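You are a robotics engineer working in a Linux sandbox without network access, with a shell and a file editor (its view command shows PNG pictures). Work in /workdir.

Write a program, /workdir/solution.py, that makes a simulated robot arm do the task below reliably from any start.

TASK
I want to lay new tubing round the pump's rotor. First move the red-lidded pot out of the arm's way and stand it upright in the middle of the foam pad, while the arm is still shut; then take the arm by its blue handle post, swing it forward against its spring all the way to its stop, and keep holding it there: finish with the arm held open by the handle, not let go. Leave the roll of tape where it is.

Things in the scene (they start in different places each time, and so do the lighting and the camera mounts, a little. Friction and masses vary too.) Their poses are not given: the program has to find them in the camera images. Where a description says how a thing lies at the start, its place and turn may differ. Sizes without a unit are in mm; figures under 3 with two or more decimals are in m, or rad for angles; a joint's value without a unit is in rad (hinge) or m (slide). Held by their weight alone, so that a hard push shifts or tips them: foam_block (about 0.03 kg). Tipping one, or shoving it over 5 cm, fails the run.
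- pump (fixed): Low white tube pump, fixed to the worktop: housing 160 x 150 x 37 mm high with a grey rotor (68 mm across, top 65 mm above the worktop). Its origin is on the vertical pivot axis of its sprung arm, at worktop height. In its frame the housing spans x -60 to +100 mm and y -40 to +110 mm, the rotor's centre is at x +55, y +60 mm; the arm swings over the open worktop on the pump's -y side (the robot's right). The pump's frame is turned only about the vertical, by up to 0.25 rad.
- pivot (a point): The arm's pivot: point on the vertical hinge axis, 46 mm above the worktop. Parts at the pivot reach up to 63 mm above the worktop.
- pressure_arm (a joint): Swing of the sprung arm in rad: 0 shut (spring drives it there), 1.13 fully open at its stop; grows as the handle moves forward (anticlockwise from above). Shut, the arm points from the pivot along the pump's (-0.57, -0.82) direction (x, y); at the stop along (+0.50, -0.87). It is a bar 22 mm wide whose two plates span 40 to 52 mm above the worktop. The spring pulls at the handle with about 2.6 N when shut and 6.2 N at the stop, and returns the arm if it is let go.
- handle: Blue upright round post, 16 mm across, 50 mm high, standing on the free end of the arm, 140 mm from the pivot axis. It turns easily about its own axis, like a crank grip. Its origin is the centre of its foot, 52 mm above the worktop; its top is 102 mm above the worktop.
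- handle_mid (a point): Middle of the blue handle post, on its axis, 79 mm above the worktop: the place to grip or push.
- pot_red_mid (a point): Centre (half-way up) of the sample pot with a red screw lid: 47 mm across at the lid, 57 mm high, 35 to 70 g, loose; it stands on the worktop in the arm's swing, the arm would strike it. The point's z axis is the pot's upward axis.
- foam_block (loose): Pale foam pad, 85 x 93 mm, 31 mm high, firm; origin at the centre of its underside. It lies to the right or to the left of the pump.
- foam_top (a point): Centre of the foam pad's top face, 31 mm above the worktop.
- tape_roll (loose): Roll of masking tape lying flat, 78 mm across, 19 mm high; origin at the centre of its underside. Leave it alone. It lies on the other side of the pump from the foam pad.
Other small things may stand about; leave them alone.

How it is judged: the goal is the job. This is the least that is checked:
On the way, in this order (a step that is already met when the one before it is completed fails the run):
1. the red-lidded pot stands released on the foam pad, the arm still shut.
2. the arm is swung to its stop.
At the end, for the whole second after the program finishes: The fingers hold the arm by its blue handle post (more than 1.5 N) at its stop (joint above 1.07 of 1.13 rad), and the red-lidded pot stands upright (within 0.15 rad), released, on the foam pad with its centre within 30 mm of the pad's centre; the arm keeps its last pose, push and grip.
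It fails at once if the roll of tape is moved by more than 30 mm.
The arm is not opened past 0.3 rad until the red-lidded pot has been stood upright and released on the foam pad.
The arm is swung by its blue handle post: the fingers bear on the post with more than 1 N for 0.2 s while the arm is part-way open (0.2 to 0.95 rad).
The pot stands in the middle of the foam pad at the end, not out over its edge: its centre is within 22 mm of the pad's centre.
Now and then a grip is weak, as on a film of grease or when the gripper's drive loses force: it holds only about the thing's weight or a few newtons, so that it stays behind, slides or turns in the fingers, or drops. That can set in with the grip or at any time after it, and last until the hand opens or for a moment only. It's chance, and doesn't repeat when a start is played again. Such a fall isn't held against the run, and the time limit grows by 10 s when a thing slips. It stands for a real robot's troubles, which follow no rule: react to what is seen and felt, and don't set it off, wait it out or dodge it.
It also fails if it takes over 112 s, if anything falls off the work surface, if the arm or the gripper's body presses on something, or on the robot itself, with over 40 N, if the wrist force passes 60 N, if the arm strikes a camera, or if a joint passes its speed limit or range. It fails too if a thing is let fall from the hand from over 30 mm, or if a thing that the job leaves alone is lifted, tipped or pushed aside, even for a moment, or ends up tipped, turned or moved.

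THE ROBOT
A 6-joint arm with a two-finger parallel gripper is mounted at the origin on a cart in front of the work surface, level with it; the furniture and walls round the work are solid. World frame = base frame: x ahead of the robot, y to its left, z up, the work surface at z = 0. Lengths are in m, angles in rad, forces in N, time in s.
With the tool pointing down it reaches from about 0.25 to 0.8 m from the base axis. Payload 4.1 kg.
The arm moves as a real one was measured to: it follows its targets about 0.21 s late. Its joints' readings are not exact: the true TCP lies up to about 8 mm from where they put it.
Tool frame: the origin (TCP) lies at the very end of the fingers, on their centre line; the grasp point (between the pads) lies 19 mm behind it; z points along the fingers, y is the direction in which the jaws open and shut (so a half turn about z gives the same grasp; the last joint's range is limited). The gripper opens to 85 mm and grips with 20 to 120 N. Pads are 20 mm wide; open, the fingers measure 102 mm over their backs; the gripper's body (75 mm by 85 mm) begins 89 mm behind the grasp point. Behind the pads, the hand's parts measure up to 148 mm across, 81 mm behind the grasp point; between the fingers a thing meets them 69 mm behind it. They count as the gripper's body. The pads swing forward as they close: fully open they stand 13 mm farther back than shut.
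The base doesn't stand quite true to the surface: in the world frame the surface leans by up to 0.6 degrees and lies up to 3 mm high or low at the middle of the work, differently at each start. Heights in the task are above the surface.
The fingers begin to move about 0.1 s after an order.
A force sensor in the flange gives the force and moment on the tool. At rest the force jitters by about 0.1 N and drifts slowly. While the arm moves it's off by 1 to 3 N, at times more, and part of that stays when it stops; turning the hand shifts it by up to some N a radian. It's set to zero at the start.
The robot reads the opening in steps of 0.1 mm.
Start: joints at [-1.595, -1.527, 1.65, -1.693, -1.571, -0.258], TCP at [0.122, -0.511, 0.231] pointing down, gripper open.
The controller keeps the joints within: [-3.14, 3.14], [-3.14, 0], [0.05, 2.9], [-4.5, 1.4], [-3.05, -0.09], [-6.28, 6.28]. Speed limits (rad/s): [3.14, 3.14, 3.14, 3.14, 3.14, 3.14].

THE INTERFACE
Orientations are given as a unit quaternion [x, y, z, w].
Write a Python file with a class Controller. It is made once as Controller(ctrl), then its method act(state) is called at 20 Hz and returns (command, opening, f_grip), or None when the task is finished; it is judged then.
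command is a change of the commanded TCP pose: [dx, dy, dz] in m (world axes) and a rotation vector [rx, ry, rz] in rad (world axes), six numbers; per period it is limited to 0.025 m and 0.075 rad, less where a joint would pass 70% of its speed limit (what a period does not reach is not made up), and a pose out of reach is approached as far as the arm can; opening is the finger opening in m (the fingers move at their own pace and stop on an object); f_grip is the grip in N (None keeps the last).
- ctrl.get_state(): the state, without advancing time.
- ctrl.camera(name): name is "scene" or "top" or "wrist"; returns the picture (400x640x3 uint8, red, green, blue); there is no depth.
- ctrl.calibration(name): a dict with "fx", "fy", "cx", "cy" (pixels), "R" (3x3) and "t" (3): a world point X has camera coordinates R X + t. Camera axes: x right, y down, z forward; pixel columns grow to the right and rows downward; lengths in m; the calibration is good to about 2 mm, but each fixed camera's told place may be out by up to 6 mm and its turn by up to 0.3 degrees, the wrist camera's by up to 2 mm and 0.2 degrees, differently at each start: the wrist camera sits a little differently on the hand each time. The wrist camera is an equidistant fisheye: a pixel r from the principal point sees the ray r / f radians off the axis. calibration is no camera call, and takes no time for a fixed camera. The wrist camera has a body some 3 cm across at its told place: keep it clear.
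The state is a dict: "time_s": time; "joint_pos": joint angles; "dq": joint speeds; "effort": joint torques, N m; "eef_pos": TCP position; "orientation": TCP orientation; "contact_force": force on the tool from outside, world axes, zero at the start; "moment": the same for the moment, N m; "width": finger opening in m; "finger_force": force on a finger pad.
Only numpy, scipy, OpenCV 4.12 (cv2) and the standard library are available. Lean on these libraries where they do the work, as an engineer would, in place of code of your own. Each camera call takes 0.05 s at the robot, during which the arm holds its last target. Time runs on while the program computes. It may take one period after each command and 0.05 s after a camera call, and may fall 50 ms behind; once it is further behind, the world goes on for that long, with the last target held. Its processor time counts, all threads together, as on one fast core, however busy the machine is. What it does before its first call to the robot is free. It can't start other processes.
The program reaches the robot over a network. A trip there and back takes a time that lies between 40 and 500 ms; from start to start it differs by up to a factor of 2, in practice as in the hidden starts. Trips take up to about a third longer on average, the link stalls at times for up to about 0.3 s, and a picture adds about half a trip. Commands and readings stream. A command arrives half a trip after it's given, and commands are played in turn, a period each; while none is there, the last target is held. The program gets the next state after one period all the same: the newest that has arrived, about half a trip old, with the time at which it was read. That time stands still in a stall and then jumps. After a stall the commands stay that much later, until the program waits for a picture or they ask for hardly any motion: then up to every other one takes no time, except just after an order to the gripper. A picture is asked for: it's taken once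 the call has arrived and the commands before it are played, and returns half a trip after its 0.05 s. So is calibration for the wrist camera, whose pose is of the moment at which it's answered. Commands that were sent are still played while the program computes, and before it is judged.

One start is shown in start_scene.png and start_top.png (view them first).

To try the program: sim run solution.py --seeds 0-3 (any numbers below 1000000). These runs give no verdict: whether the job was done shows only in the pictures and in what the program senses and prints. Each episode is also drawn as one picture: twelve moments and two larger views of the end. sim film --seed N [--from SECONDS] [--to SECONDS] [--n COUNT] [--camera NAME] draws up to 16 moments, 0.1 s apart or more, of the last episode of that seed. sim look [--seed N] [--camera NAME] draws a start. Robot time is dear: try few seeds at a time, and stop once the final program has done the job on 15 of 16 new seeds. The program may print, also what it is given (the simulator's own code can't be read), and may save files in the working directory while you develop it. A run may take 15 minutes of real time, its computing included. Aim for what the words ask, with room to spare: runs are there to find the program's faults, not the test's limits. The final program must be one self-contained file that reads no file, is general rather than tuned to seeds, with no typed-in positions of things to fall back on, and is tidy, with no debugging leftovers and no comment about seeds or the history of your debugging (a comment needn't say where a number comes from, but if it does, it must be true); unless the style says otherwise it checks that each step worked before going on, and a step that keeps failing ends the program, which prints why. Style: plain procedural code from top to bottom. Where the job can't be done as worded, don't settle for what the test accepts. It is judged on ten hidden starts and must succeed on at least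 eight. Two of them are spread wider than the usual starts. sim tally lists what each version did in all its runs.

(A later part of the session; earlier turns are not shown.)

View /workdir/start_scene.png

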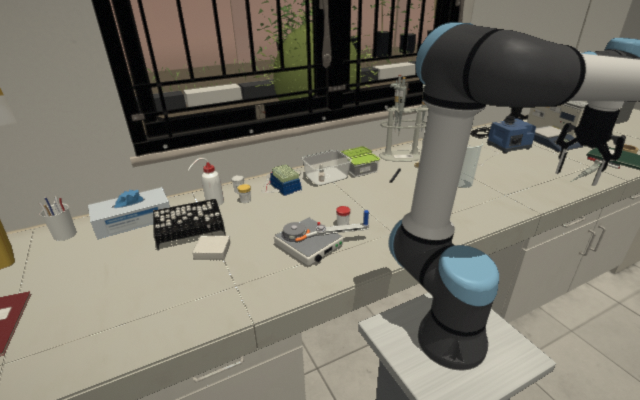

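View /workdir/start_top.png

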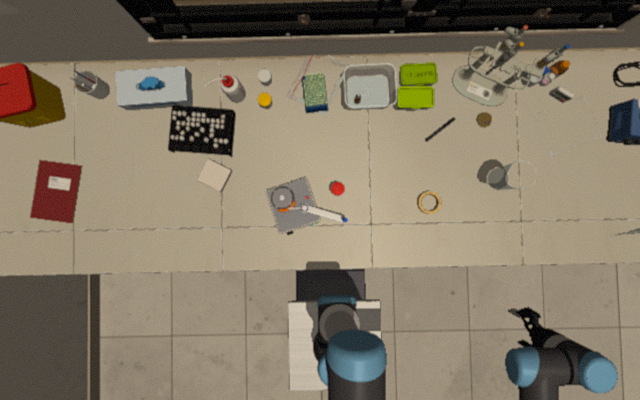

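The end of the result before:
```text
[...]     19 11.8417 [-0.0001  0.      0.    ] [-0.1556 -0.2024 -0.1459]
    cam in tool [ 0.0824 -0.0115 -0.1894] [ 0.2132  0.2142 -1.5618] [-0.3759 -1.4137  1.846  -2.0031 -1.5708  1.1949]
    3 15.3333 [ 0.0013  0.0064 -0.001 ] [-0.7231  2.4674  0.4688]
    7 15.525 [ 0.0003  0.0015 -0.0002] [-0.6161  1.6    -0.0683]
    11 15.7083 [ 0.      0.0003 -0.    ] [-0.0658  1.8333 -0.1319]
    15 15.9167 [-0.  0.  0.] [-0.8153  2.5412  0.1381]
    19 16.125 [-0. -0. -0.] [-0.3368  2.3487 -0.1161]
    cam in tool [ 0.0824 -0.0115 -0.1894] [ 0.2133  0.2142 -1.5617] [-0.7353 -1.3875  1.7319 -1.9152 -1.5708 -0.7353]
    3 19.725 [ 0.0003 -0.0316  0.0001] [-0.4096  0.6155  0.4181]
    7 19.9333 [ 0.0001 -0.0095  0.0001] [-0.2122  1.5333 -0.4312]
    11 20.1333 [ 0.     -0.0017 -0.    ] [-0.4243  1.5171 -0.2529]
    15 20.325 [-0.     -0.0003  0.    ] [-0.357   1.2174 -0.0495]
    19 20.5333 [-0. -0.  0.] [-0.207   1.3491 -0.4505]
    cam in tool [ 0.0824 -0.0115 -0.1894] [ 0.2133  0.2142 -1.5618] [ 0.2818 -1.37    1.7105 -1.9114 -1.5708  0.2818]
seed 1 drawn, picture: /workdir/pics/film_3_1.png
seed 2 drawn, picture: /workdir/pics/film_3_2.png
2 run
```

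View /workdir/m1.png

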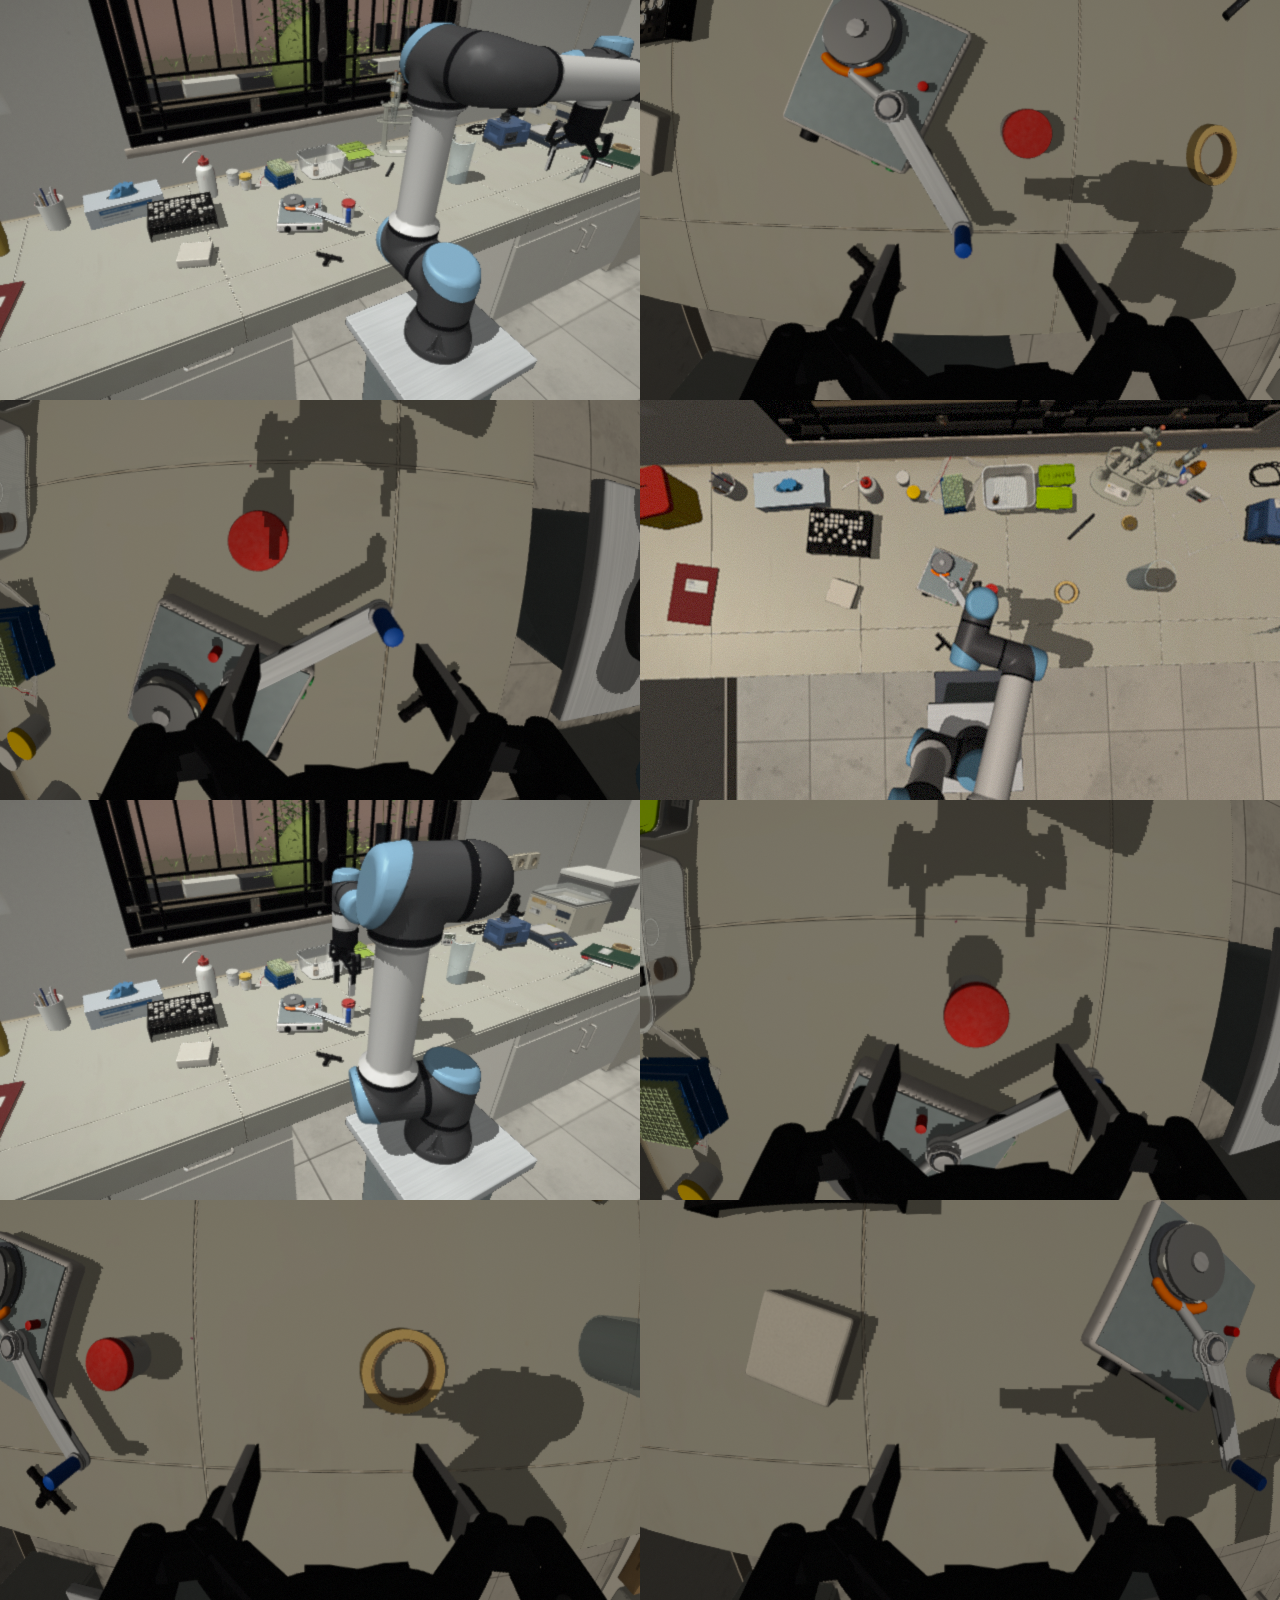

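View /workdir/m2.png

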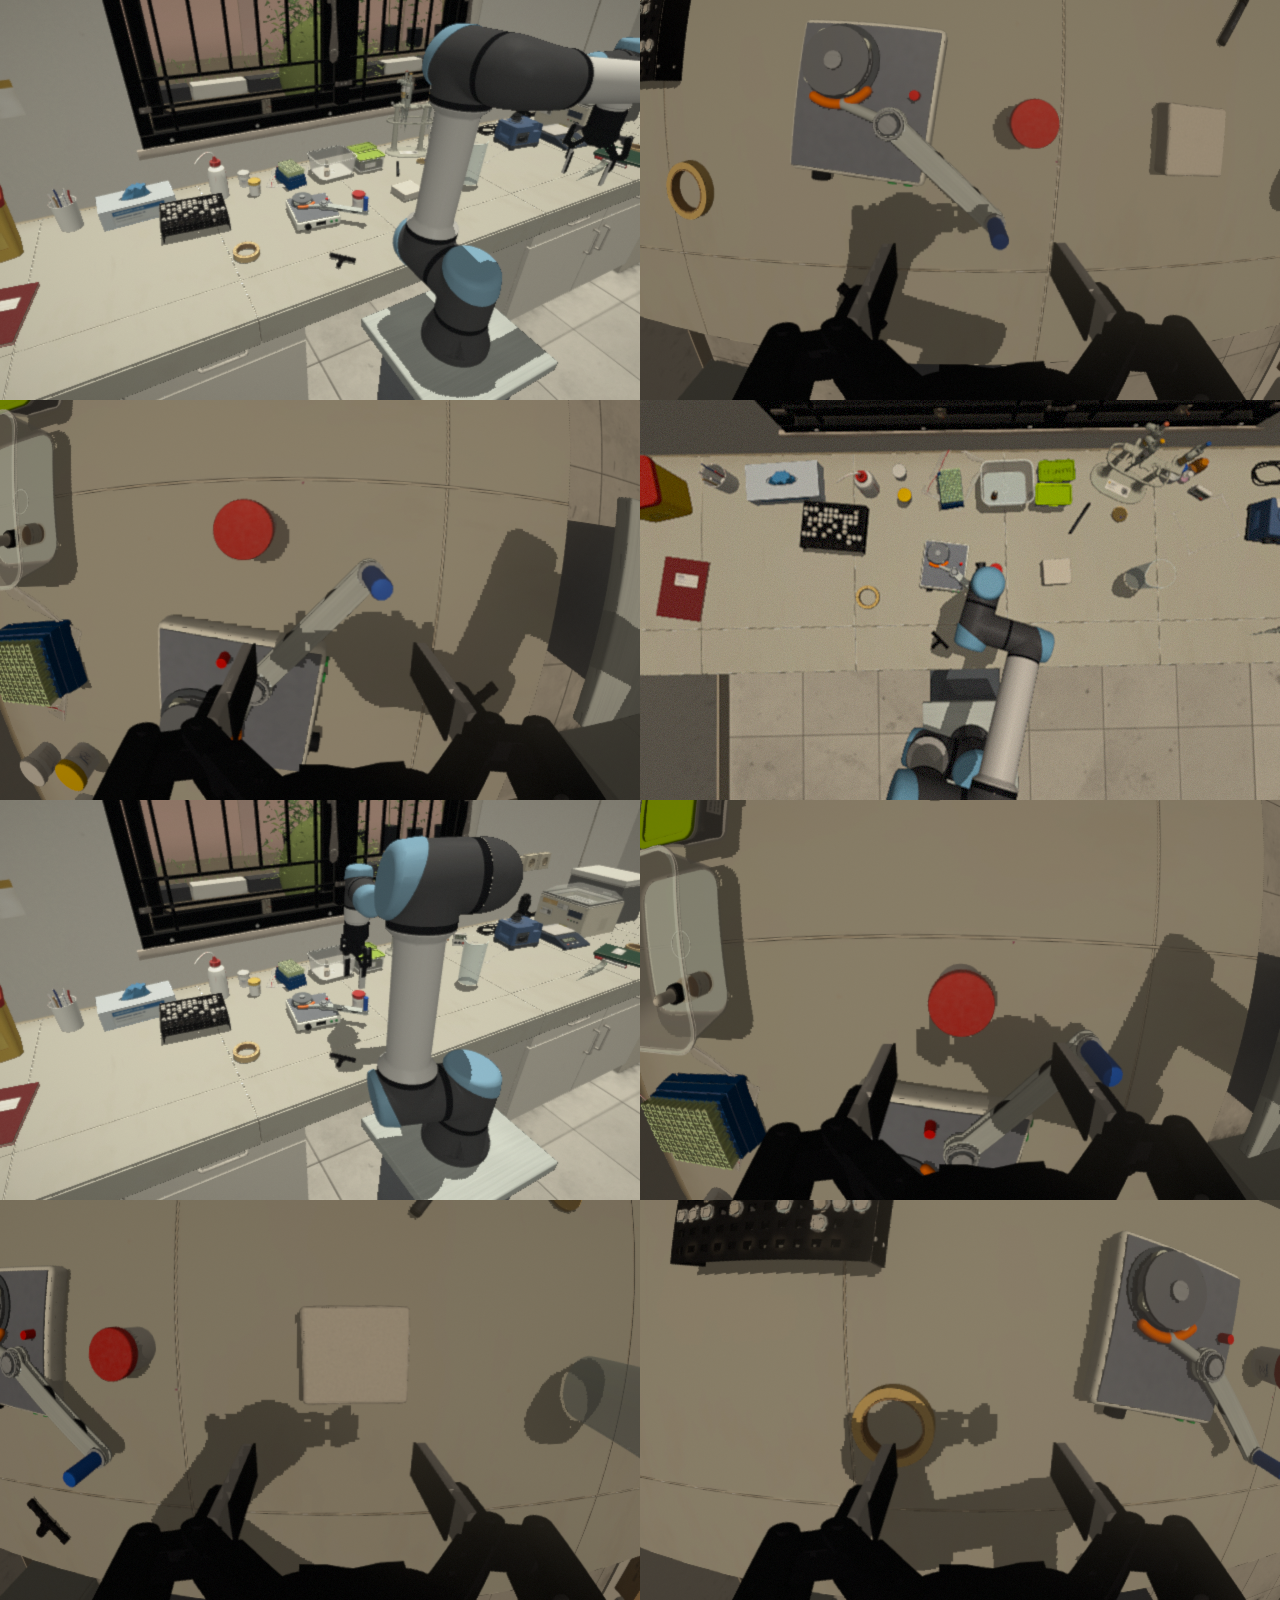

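```bash
cd /workdir; mkdir -p tops; for s in $(seq 1 60); do f=$(sim look --seed $s --camera top | cut -d' ' -f2); cp $f tops/$s.png; done; python3 -c "
import cv2,numpy as np
ims=[cv2.imread(f'tops/{i}.png')[110:280,150:520] for i in range(1,61)]
cv2.imwrite('m.png',np.vstack([np.hstack(ims[i:i+5]) for i in range(0,60,5)]))
import pickle
sh,_=pickle.load(open('data/probe2.pkl','rb'));sh1,_=pickle.load(open('data/probe1.pkl','rb'))
a=cv2.resize(sh[2][1][0:280,120:440,::-1],None,fx=3,fy=3,interpolation=cv2.INTER_CUBIC)
b=cv2.resize(sh1[7][1][20:300,0:200,::-1],None,fx=3,fy=3,interpolation=cv2.INTER_CUBIC)
cv2.imwrite('m1.png',np.hstack([a,b]))
"
```

View /workdir/m.png

View /workdir/m1.png

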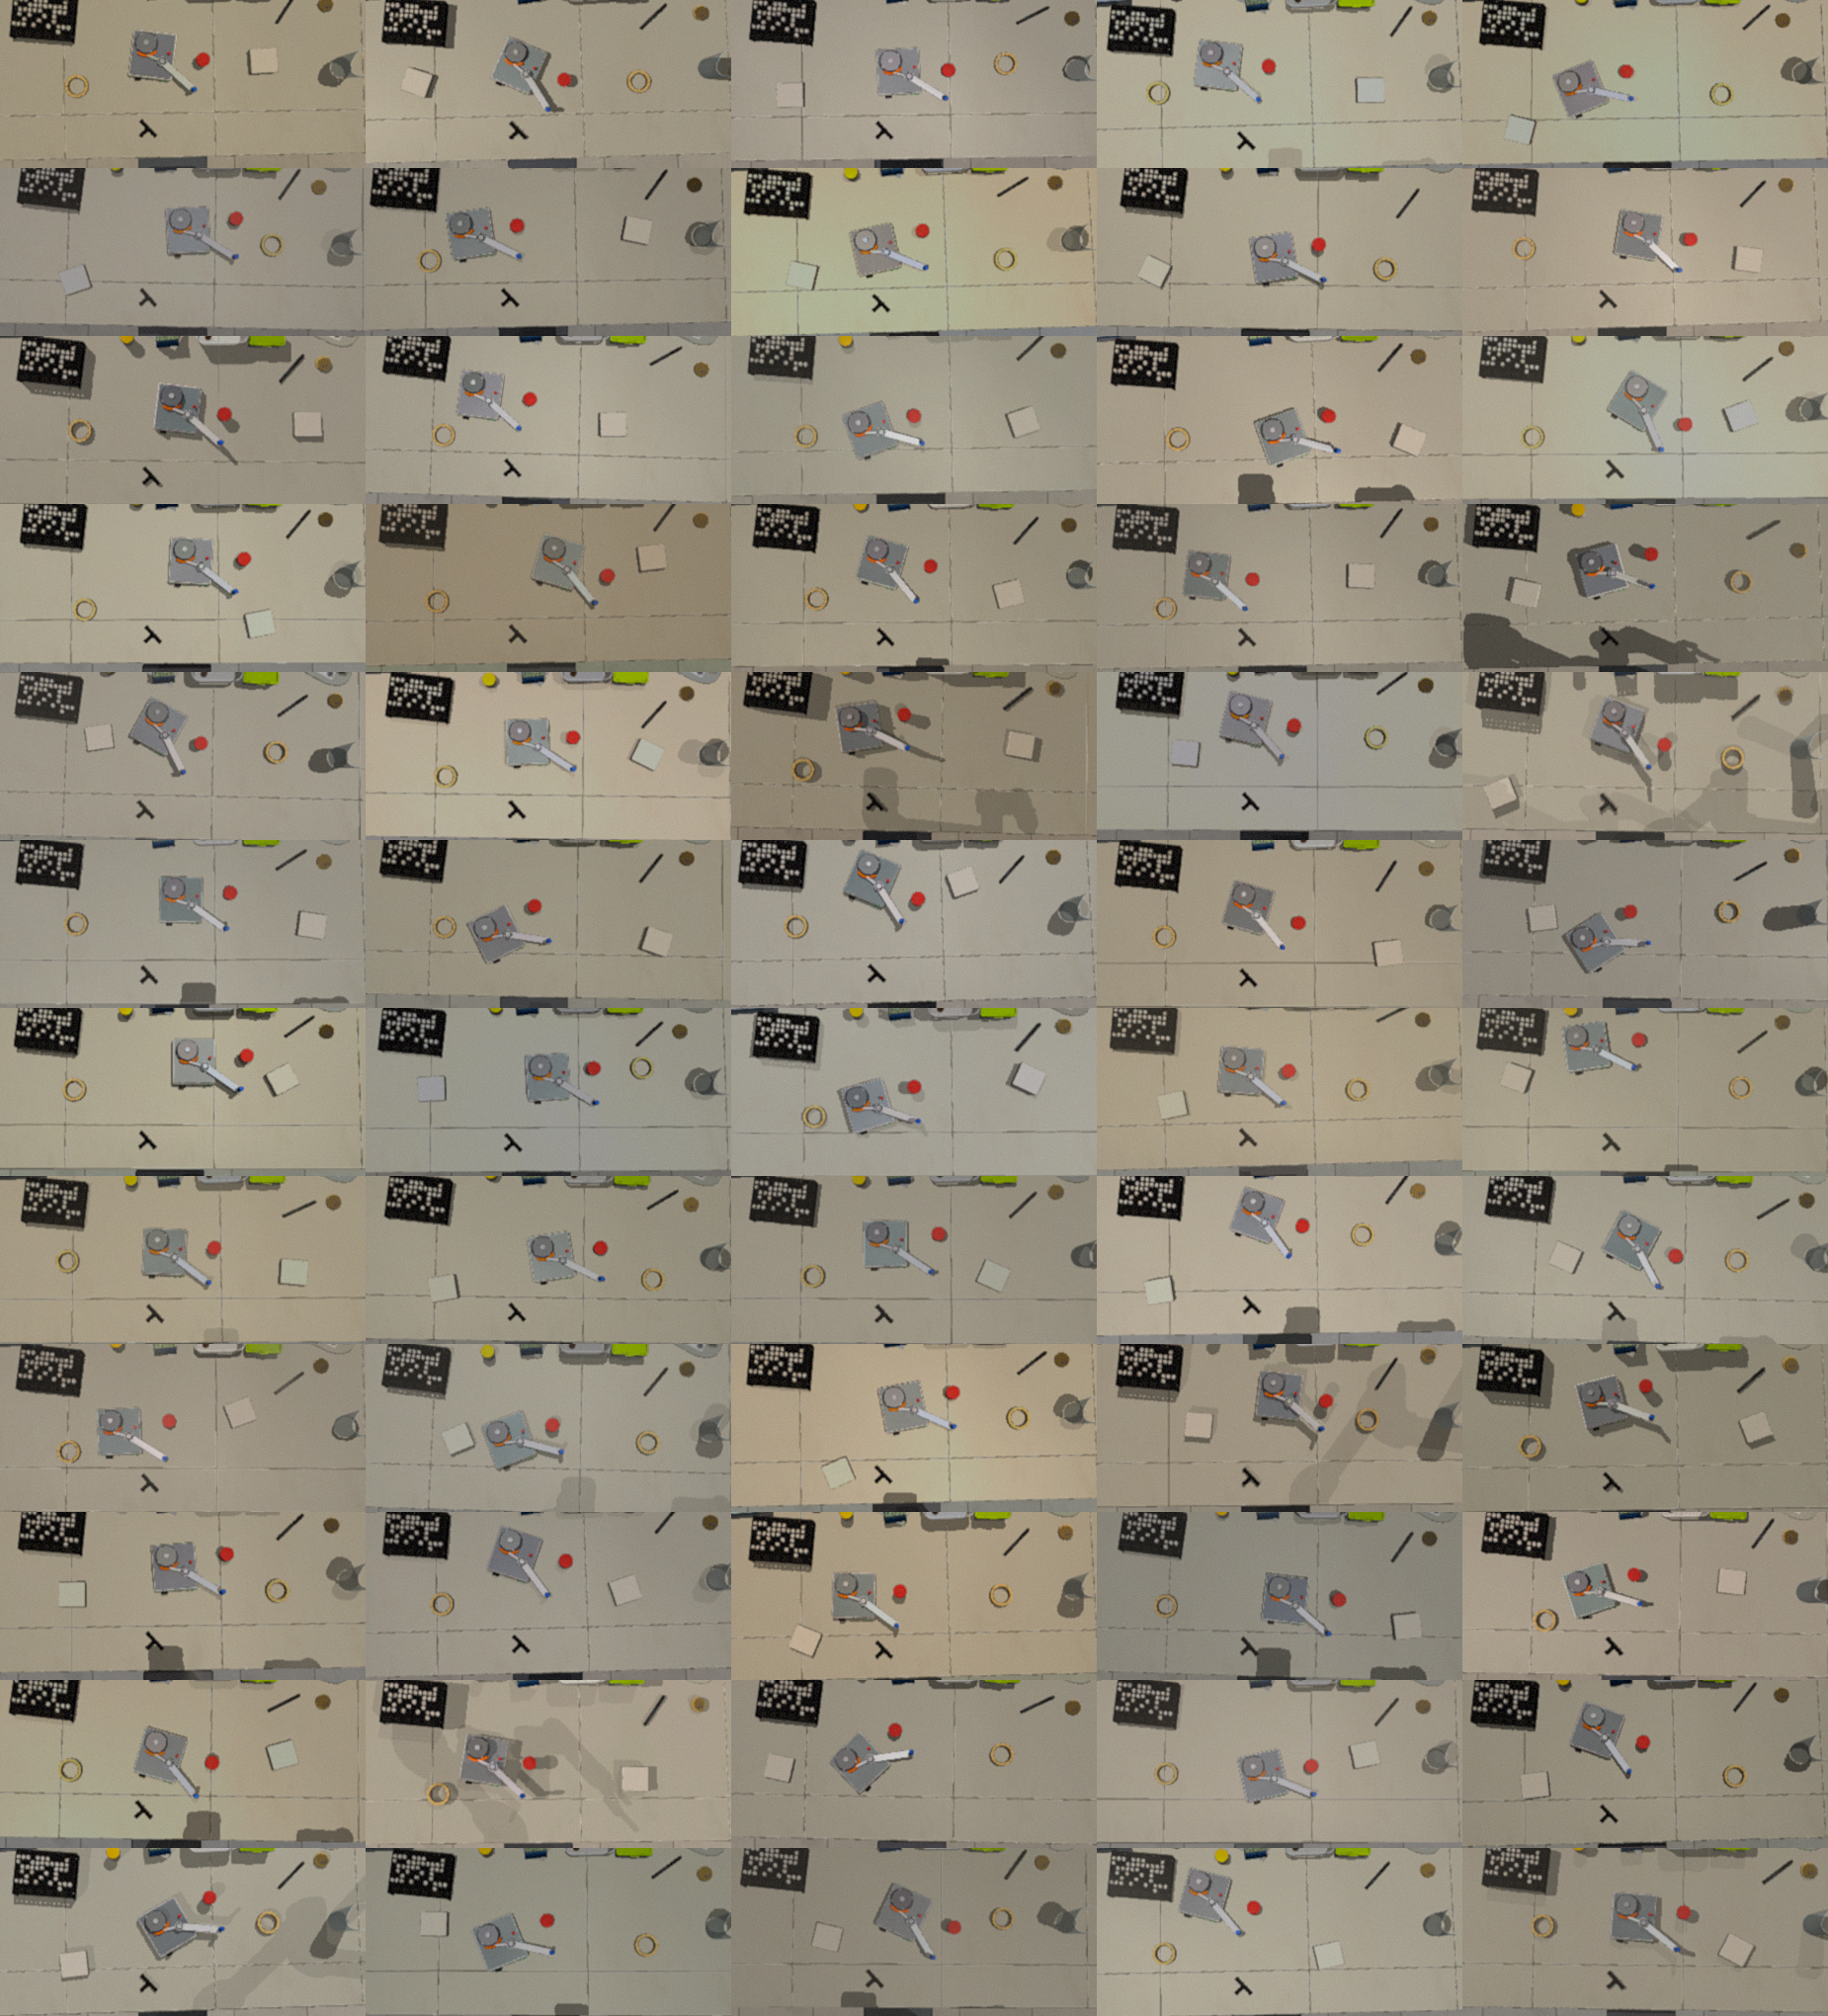

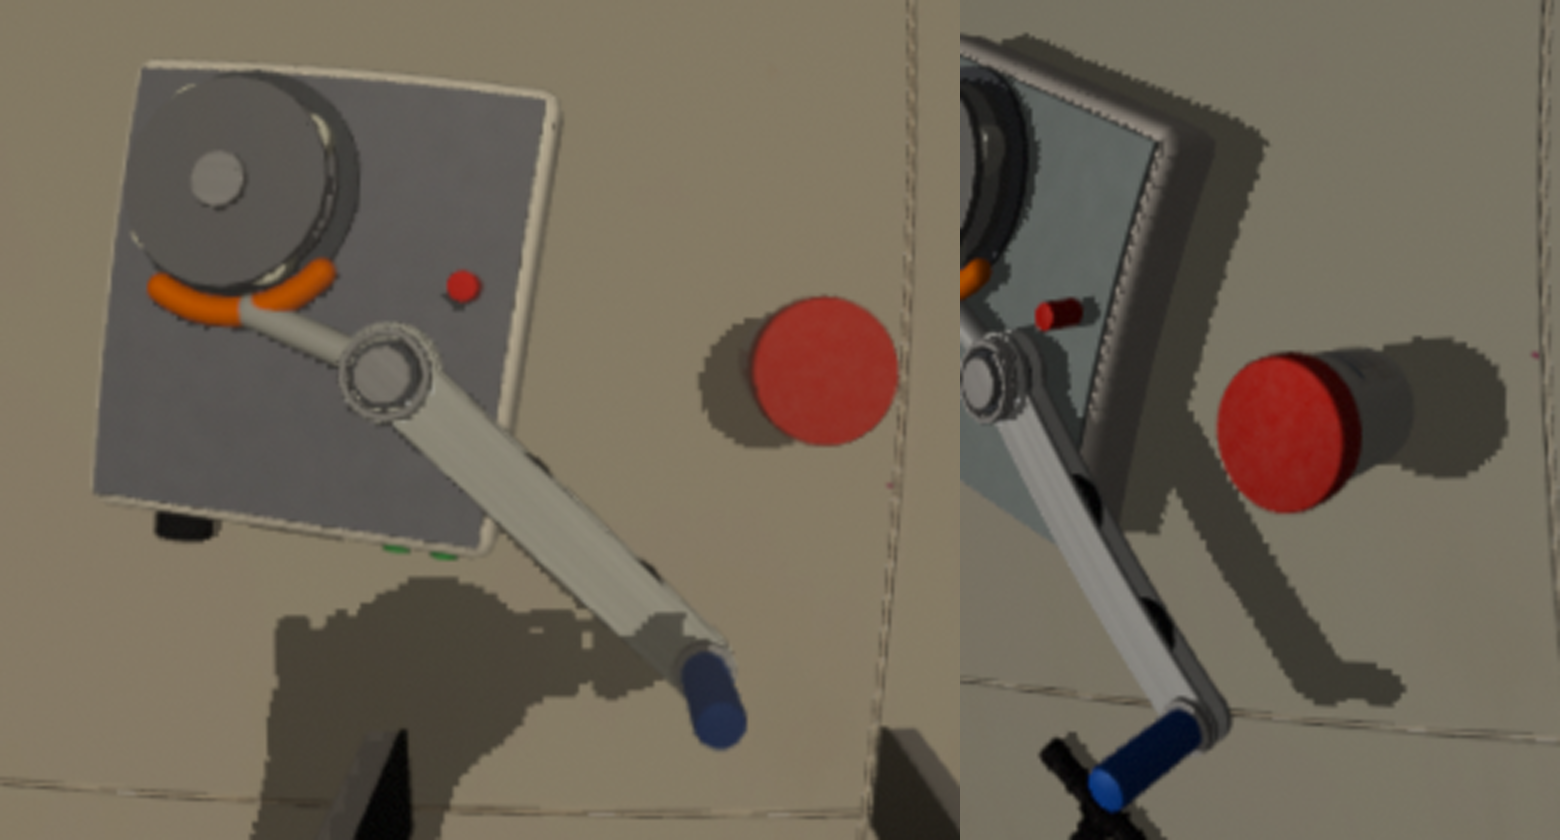

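```bash
cd /workdir; cat > vis.py <<'E'
from collections import namedtuple
import cv2
import numpy as np
from scipy.optimize import least_squares
from scipy.spatial.transform import Rotation

UP = np.array([0.0, 0.0, 1.0])
POT_RADIUS, POT_HEIGHT, LID_HEIGHT = 0.0235, 0.057, 0.012
PAD_SIZE, PAD_HEIGHT = (0.085, 0.093), 0.031
POST_RADIUS, POST_FOOT, POST_TOP = 0.008, 0.052, 0.102
View = namedtuple("View", "image focal centre R eye fisheye")
def mk(n,im,k):
    R=np.array(k['R']);return View(im,np.array([k['fx'],k['fy']]),np.array([k['cx'],k['cy']]),R,-R.T@k['t'],n=='wrist')

def heading(angle):
    return np.array([np.cos(angle), np.sin(angle), 0.0])

def project(view, points):
    local = (points - view.eye) @ view.R.T
    if view.fisheye:
        off = np.hypot(local[..., :1], local[..., 1:2]) + 1e-12
        scale = np.arctan2(off, local[..., 2:]) / off
    else:
        scale = 1 / local[..., 2:]
    return local[..., :2] * scale * view.focal + view.centre

def point_at(view, pixel, height):
    xy = (pixel - view.centre) / view.focal
    off = np.linalg.norm(xy)
    ray = np.r_[xy * np.sinc(off / np.pi), np.cos(off)] if view.fisheye else np.r_[xy, 1]
    ray = view.R.T @ ray
    return view.eye + ray * (height - view.eye[2]) / ray[2]

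def colour_mask(image, colour):
    r, g, b = cv2.split(image.astype(np.float32))
    if colour == "red":
        mask = (r > 1.8 * g + 8) & (r > 1.8 * b + 8) & (g - b < 0.2 * (r - b))
    elif colour == "orange":
        mask = (r > 1.45 * g) & (r > 2.5 * b + 15) & (g - b > 0.22 * (r - b))
    else:
        mask = (b > 1.35 * r + 6) & (b > 1.15 * g + 4)
    return mask.astype(np.uint8)

def find_blobs(view, colour, height):
    count, labels, stats, centres = cv2.connectedComponentsWithStats(colour_mask(view.image, colour))
    out=[]
    for i in range(1,count):
        if stats[i,4]<3: continue
        p=point_at(view,centres[i],height)
        size=np.linalg.norm(p-view.eye) if view.fisheye else (view.R@(p-view.eye))[2]
        out.append((p,stats[i,4]*size**2/view.focal.prod(),np.argwhere(labels==i)[:,::-1]))
    return out

def find_pad(view, middle, reach, step, turns):
    """returns score map maxima"""
    n = int(reach / step) + int(0.07/step)
    ticks = np.arange(-n, n + 1) * step
    grid = np.stack(np.broadcast_arrays(middle[0] + ticks[None], middle[1] + ticks[:, None], middle[2]), -1)
    plan = cv2.remap(view.image, project(view, grid).astype(np.float32), None, cv2.INTER_LINEAR)
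    plan = cv2.GaussianBlur(np.log(plan.astype(np.float32) + 10), None, 0.8)
    a, b = (round(s / 2 / step) for s in PAD_SIZE)
    best = np.zeros(plan.shape[:2], np.float32)
    for angle in np.arange(turns) * 180 / turns:
        M = cv2.getRotationMatrix2D((n, n), angle, 1)
        turned = cv2.warpAffine(plan, M, best.shape)
        gx = cv2.Sobel(turned, -1, 1, 0); gy = cv2.Sobel(turned, -1, 0, 1)
        def side(g,k):
            g=cv2.blur(g,k); return np.minimum(np.sqrt(cv2.transform(g*g,np.ones((1,3)))),1.0)
        ex, ey = side(gx,(1, int(1.6*b)|1)), side(gy,(int(1.6*a)|1,1))
        sides = np.roll(ex, a, 1) * np.roll(ex, -a, 1) * np.roll(ey, b, 0) * np.roll(ey, -b, 0)
        inside = cv2.blur(ex + ey, (int(1.4*a)|1, int(1.4*b)|1))
        score = sides ** 0.25 / (inside + 0.1)
        best = np.maximum(best, cv2.warpAffine(score, M, best.shape, flags=cv2.WARP_INVERSE_MAP|cv2.INTER_LINEAR))
    return best, grid
E
cat > t1.py <<'E'
from vis import *
import pickle,time
cv2.setNumThreads(1)
np.set_printoptions(precision=3,suppress=True,linewidth=200)
sh,_=pickle.load(open('data/probe2.pkl','rb'));k=sh[0][2]
out=[]
for i in range(1,61):
    im=cv2.imread(f'tops/{i}.png')[...,::-1].copy();v=mk('top',im,k)
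    ok=lambda p:.25<p[0]<.75 and abs(p[1])<.45
    s=''
    for c,h in(('red',.057),('orange',.046),('blue',.09)):
        s+=c+' '+' '.join(f'{p[:2]}:{a*1e6:.0f}' for p,a,_ in find_blobs(v,c,h) if ok(p))+' '
    t=time.time();best,grid=find_pad(v,[.5,0,.031],.5,.003,18);t=time.time()-t
    best[(abs(grid[...,0]-.5)>.27)|(abs(grid[...,1])>.52)]=0
    j=np.unravel_index(best.argmax(),best.shape);p=grid[j];s1=best[j];best[np.linalg.norm(grid-p,axis=-1)<.06]=0
    j=np.unravel_index(best.argmax(),best.shape)
    print(i,s,'| pad',p[:2],'%.2f %.2f'%(s1,best.max()),grid[j][:2],'%.2f'%t)
    cv2.circle(im,tuple(project(v,p).round().astype(int).tolist()),3,(255,0,255),-1);out.append(im[110:280,150:520,::-1])
cv2.imwrite('m.png',np.vstack([np.hstack(out[i:i+5]) for i in range(0,60,5)]))
E
python3 t1.py
```

```text
1 red [0.608 0.027]:107 [ 0.585 -0.084]:1586 orange [0.611 0.08 ]:207 [0.608 0.117]:392 blue [ 0.487 -0.05 ]:193  | pad [ 0.581 -0.291] 4.42 1.70 [0.566 0.105] 0.16
2 red [0.558 0.028]:64 [ 0.519 -0.069]:1497 orange [0.582 0.114]:250 [0.575 0.079]:174 blue [ 0.423 -0.011]:172  | pad [0.524 0.426] 3.35 1.98 [ 0.455 -0.078] 0.18
3 red [ 0.55  -0.131]:1563 [ 0.562 -0.018]:64 orange [0.554 0.033]:152 [0.545 0.068]:261 blue [ 0.458 -0.115]:173  | pad [0.473 0.399] 3.04 1.64 [ 0.5   -0.084] 0.17
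4 red [0.565 0.019]:1562 [0.578 0.133]:43 orange [0.576 0.224]:228 [0.579 0.187]:174 blue [0.457 0.055]:213  | pad [ 0.476 -0.321] 4.83 1.87 [ 0.719 -0.369] 0.14
5 red [0.549 0.045]:1453 [0.524 0.156]:64 orange [0.5   0.202]:162 [0.479 0.231]:227 blue [0.459 0.031]:152  | pad [0.362 0.402] 2.62 1.67 [0.443 0.207] 0.14
6 red [ 0.613 -0.195]:1482 [ 0.59  -0.089]:32 orange [ 0.585 -0.037]:131 [ 0.575 -0.004]:250 blue [ 0.487 -0.185]:183  | pad [0.416 0.345] 3.11 1.93 [ 0.545 -0.165] 0.14
7 red [0.596 0.086]:1573 [0.59  0.189]:75 orange [0.578 0.243]:195 [0.564 0.278]:271 blue [0.493 0.08 ]:203  | pad [ 0.572 -0.318] 4.20 1.91 [ 0.647 -0.516] 0.16
8 red [ 0.576 -0.045]:1488 [0.54  0.062]:43 orange [0.523 0.113]:163 [0.508 0.146]:293 blue [ 0.454 -0.051]:172  | pad [0.44  0.366] 2.53 1.56 [0.485 0.078] 0.20
9 red [ 0.528 -0.146]:1520 [ 0.508 -0.048]:53 orange [0.494 0.002]:184 [0.482 0.035]:271 blue [ 0.413 -0.155]:182  | pad [0.446 0.405] 3.35 1.94 [ 0.65  -0.516] 0.19
10 red [ 0.565 -0.051]:64 [ 0.545 -0.166]:1489 orange [0.568 0.038]:250 [0.569 0.001]:141 blue [ 0.445 -0.123]:172  | pad [ 0.473 -0.36 ] 2.53 1.67 [0.524 0.024] 0.18
11 red [ 0.55  -0.055]:75 [ 0.522 -0.154]:1584 orange [ 0.552 -0.004]:174 [0.548 0.034]:304 blue [ 0.431 -0.134]:243  | pad [ 0.482 -0.435] 6.11 1.83 [ 0.77  -0.417] 0.19
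12 red [0.599 0.156]:53 [0.576 0.044]:1466 orange [0.602 0.209]:141 [0.598 0.245]:250 blue [0.481 0.082]:152  | pad [ 0.485 -0.234] 3.20 2.74 [ 0.77  -0.405] 0.17
13 red [ 0.52  -0.016]:1528 [0.503 0.084]:53 orange [0.48  0.133]:141 [0.461 0.163]:216 blue [ 0.43  -0.039]:182  | pad [ 0.494 -0.387] 4.32 1.72 [0.428 0.132] 0.18
14 red [ 0.516 -0.178]:1691 [ 0.476 -0.075]:53 orange [ 0.453 -0.028]:163 [0.434 0.005]:303 blue [ 0.403 -0.2  ]:223  | pad [ 0.431 -0.456] 3.85 2.75 [0.275 0.087] 0.18
15 red [ 0.551 -0.043]:43 [ 0.489 -0.148]:1475 orange [0.587 0.038]:218 [0.576 0.005]:120 blue [ 0.409 -0.064]:172  | pad [ 0.518 -0.342] 2.78 1.71 [ 0.428 -0.183] 0.17
16 red [0.743 0.392]:32 [ 0.598 -0.22 ]:1578 [ 0.603 -0.099]:43 orange [ 0.602 -0.048]:142 [ 0.596 -0.013]:294 blue [ 0.49  -0.184]:214  | pad [ 0.386 -0.273] 3.59 2.00 [ 0.437 -0.18 ] 0.19
17 red [ 0.589 -0.105]:54 [ 0.543 -0.212]:1575 orange [ 0.602 -0.018]:283 [ 0.6   -0.055]:174 blue [ 0.455 -0.164]:173  | pad [ 0.605 -0.369] 3.85 1.54 [0.299 0.081] 0.15
18 red [ 0.577 -0.072]:1446 [0.591 0.036]:64 orange [0.603 0.125]:272 [0.6   0.088]:185 blue [0.651 0.327]:31 [ 0.465 -0.021]:203  | pad [ 0.479 -0.336] 3.19 1.74 [0.287 0.024] 0.17
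19 red [0.558 0.174]:64 [0.536 0.073]:1463 orange [0.556 0.263]:228 [0.56  0.226]:163 blue [0.441 0.099]:162  | pad [ 0.539 -0.291] 3.60 1.83 [ 0.728 -0.348] 0.15
20 red [ 0.618 -0.038]:1523 [0.59  0.079]:75 orange [0.573 0.127]:185 [0.555 0.16 ]:304 blue [ 0.511 -0.038]:203 [0.344 0.108]:30  | pad [0.494 0.387] 4.45 2.36 [0.329 0.033] 0.20
21 red [0.592 0.011]:54 [ 0.547 -0.076]:1434 orange [0.623 0.092]:261 [0.614 0.059]:131 blue [ 0.454 -0.014]:172  | pad [0.572 0.267] 3.41 1.96 [ 0.746 -0.402] 0.19
22 red [ 0.565 -0.098]:1510 [ 0.566 -0.   ]:53 orange [0.561 0.051]:174 [0.552 0.086]:228 blue [ 0.462 -0.094]:183  | pad [ 0.503 -0.348] 3.36 1.61 [0.512 0.081] 0.20
23 red [0.644 0.014]:1534 [0.625 0.114]:75 orange [0.613 0.164]:163 [0.599 0.198]:272 blue [0.533 0.006]:213  | pad [ 0.536 -0.378] 6.16 2.36 [0.731 0.21 ] 0.21
24 red [0.632 0.041]:43 [ 0.606 -0.065]:1544 orange [0.642 0.129]:272 [0.641 0.093]:153 blue [ 0.504 -0.021]:183  | pad [0.518 0.306] 3.79 1.83 [ 0.56  -0.015] 0.20
25 red [0.603 0.022]:64 [ 0.542 -0.08 ]:1487 orange [0.623 0.108]:250 [0.618 0.069]:87 blue [ 0.47  -0.026]:152  | pad [0.392 0.468] 4.03 3.63 [ 0.734 -0.09 ] 0.19
26 red [ 0.606 -0.175]:1481 [ 0.598 -0.065]:64 orange [ 0.594 -0.015]:131 [0.587 0.022]:261 blue [ 0.489 -0.155]:203  | pad [ 0.491 -0.45 ] 3.91 3.04 [ 0.272 -0.057] 0.19
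27 red [0.566 0.029]:1540 [0.509 0.113]:64 orange [0.481 0.158]:162 [0.459 0.186]:249 blue [ 0.451 -0.015]:182  | pad [ 0.44  -0.381] 3.47 1.81 [0.491 0.036] 0.20
28 red [0.651 0.068]:75 [ 0.589 -0.03 ]:1575 orange [0.675 0.155]:305 [0.668 0.119]:185 blue [0.515 0.025]:183  | pad [ 0.641 -0.186] 3.35 1.92 [ 0.5   -0.516] 0.19
29 red [0.558 0.034]:86 [ 0.508 -0.078]:1550 orange [0.572 0.121]:282 [0.57  0.085]:174 blue [ 0.429 -0.022]:152  | pad [ 0.401 -0.384] 2.90 1.83 [ 0.77  -0.411] 0.19
30 red [0.548 0.033]:1496 [0.485 0.113]:64 orange [0.454 0.152]:141 [0.427 0.179]:259 blue [ 0.445 -0.024]:162  | pad [0.53 0.33] 3.56 2.63 [ 0.515 -0.483] 0.21
31 red [ 0.622 -0.23 ]:1548 [ 0.618 -0.109]:54 orange [ 0.614 -0.059]:153 [ 0.608 -0.021]:261 blue [ 0.511 -0.201]:193  | pad [ 0.539 -0.357] 2.78 1.96 [ 0.554 -0.243] 0.20
32 red [ 0.581 -0.167]:1534 [ 0.571 -0.069]:43 orange [ 0.563 -0.018]:163 [0.553 0.017]:272 blue [ 0.467 -0.168]:223  | pad [0.521 0.375] 3.37 1.90 [0.437 0.339] 0.22
33 red [ 0.523 -0.017]:1496 [0.489 0.093]:43 orange [0.469 0.14 ]:162 [0.452 0.173]:238 blue [ 0.411 -0.026]:213  | pad [ 0.542 -0.405] 3.65 2.48 [ 0.77  -0.423] 0.19
34 red [ 0.575 -0.047]:1488 [0.586 0.058]:43 orange [0.587 0.109]:141 [0.581 0.146]:239 blue [ 0.469 -0.025]:162  | pad [0.467 0.342] 3.44 2.04 [0.539 0.144] 0.18
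35 red [0.68  0.002]:1482 [0.68  0.126]:54 orange [0.669 0.178]:163 [0.656 0.213]:196 blue [0.587 0.02 ]:183  | pad [0.566 0.414] 2.81 2.16 [0.725 0.051] 0.18
36 red [ 0.544 -0.121]:1520 [ 0.544 -0.01 ]:64 orange [0.541 0.042]:141 [0.534 0.077]:282 blue [ 0.43  -0.097]:172  | pad [ 0.458 -0.39 ] 3.45 1.90 [0.494 0.072] 0.18
37 red [ 0.542 -0.19 ]:1564 [ 0.534 -0.078]:43 orange [ 0.523 -0.028]:152 [0.509 0.005]:261 blue [ 0.441 -0.185]:213  | pad [0.416 0.336] 2.87 2.66 [ 0.77 -0.42] 0.18
38 red [ 0.591 -0.099]:1544 [0.574 0.024]:64 orange [0.569 0.078]:163 [0.56  0.114]:217 blue [ 0.467 -0.07 ]:203  | pad [ 0.446 -0.279] 3.62 1.93 [ 0.77  -0.426] 0.18
39 red [0.651 0.004]:43 [ 0.617 -0.094]:1524 orange [0.669 0.091]:251 [0.664 0.054]:164 blue [ 0.518 -0.045]:203  | pad [0.413 0.39 ] 3.24 3.22 [ 0.305 -0.09 ] 0.18
40 red [ 0.56  -0.023]:64 [ 0.518 -0.117]:1626 orange [0.59  0.061]:218 [0.58  0.025]:174 blue [ 0.42  -0.053]:192  | pad [0.521 0.252] 2.62 1.80 [ 0.449 -0.099] 0.21
41 red [0.529 0.029]:1389 [0.512 0.144]:43 orange [0.505 0.195]:130 [0.495 0.232]:216 blue [0.408 0.046]:142  | pad [ 0.551 -0.21 ] 3.23 1.62 [0.77  0.255] 0.16
42 red [ 0.515 -0.03 ]:1453 [0.498 0.07 ]:43 orange [0.475 0.117]:141 [0.455 0.147]:216 blue [ 0.427 -0.055]:182  | pad [0.476 0.285] 4.00 2.30 [ 0.755 -0.411] 0.16
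43 red [ 0.621 -0.146]:1600 [ 0.599 -0.032]:64 orange [0.584 0.018]:163 [0.569 0.052]:283 blue [ 0.508 -0.143]:183  | pad [0.365 0.24 ] 3.25 2.01 [ 0.455 -0.171] 0.17
44 red [ 0.618 -0.072]:86 [ 0.592 -0.172]:1620 orange [ 0.622 -0.02 ]:207 [0.618 0.017]:338 blue [ 0.5  -0.15]:193  | pad [0.521 0.252] 4.34 1.55 [ 0.452 -0.249] 0.15
45 red [ 0.644 -0.021]:1535 [0.621 0.08 ]:64 orange [0.605 0.129]:174 [0.587 0.162]:283 blue [ 0.539 -0.036]:183  | pad [ 0.5  -0.39] 4.85 1.96 [ 0.734 -0.18 ] 0.16
46 red [ 0.642 -0.163]:1644 [ 0.619 -0.043]:75 orange [0.61  0.008]:152 [0.6   0.043]:283 blue [ 0.516 -0.144]:203  | pad [0.524 0.354] 5.22 2.37 [0.296 0.024] 0.15
47 red [0.643 0.041]:64 [ 0.621 -0.075]:1566 orange [0.659 0.129]:262 [0.656 0.093]:185 blue [ 0.509 -0.011]:173  | pad [ 0.521 -0.276] 3.35 1.95 [ 0.767 -0.501] 0.15
48 red [0.522 0.031]:1506 [0.52  0.132]:75 orange [0.518 0.183]:206 [0.511 0.219]:303 blue [0.411 0.044]:142  | pad [0.359 0.351] 3.92 1.90 [ 0.77  -0.402] 0.18
49 red [ 0.49  -0.212]:1529 [ 0.5  -0.09]:64 orange [ 0.498 -0.002]:260 [ 0.501 -0.039]:141 blue [ 0.381 -0.169]:182  | pad [ 0.401 -0.447] 3.44 3.13 [0.284 0.009] 0.17
50 red [0.577 0.018]:1552 [0.556 0.123]:64 orange [0.536 0.172]:217 [0.516 0.204]:303 blue [0.481 0.003]:183  | pad [ 0.545 -0.315] 4.13 1.80 [ 0.758 -0.507] 0.15
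51 red [0.533 0.004]:43 [ 0.509 -0.113]:1604 orange [0.545 0.092]:250 [0.543 0.055]:174 blue [ 0.401 -0.055]:202  | pad [ 0.302 -0.066] 4.56 3.40 [ 0.527 -0.354] 0.14
52 red [0.51  0.046]:1537 [0.527 0.145]:64 orange [0.528 0.234]:314 [0.53  0.197]:238 blue [0.404 0.072]:172  | pad [ 0.449 -0.309] 5.79 1.90 [ 0.458 -0.072] 0.14
53 red [0.619 0.045]:1554 [0.56  0.134]:64 orange [0.521 0.169]:141 [0.491 0.19 ]:281 blue [ 0.543 -0.006]:193  | pad [0.503 0.435] 2.87 1.77 [ 0.743 -0.414] 0.13
54 red [ 0.497 -0.121]:1389 [ 0.49  -0.009]:43 orange [0.474 0.04 ]:87 [0.459 0.071]:184 blue [ 0.405 -0.122]:182  | pad [ 0.53  -0.306] 2.98 1.95 [0.419 0.051] 0.14
55 red [0.615 0.088]:64 [ 0.578 -0.01 ]:1627 orange [0.635 0.176]:294 [0.63  0.139]:185 blue [0.482 0.038]:172  | pad [0.443 0.354] 4.15 1.58 [ 0.764 -0.426] 0.14
56 red [ 0.618 -0.106]:1492 [ 0.56  -0.006]:86 orange [0.53  0.035]:152 [0.505 0.063]:304 blue [ 0.512 -0.14 ]:183  | pad [0.404 0.348] 4.75 2.48 [ 0.722 -0.339] 0.15
57 red [ 0.544 -0.012]:1518 [0.505 0.102]:43 orange [0.481 0.147]:152 [0.46  0.179]:260 blue [ 0.439 -0.025]:172  | pad [0.536 0.366] 3.19 2.02 [ 0.752 -0.516] 0.15
58 red [ 0.56  -0.036]:64 [ 0.519 -0.149]:1434 orange [0.585 0.047]:239 [0.577 0.012]:152 blue [ 0.422 -0.074]:172  | pad [0.494 0.279] 3.17 1.95 [0.548 0.063] 0.17
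59 red [0.633 0.178]:64 [0.588 0.068]:1509 orange [0.643 0.268]:228 [0.642 0.231]:163 blue [0.506 0.119]:193  | pad [ 0.428 -0.177] 3.24 1.73 [0.656 0.18 ] 0.16
60 red [ 0.568 -0.145]:1532 [ 0.563 -0.033]:64 orange [0.564 0.018]:152 [0.559 0.057]:239 blue [ 0.447 -0.117]:203  | pad [ 0.437 -0.327] 5.16 2.23 [0.515 0.048] 0.15
```

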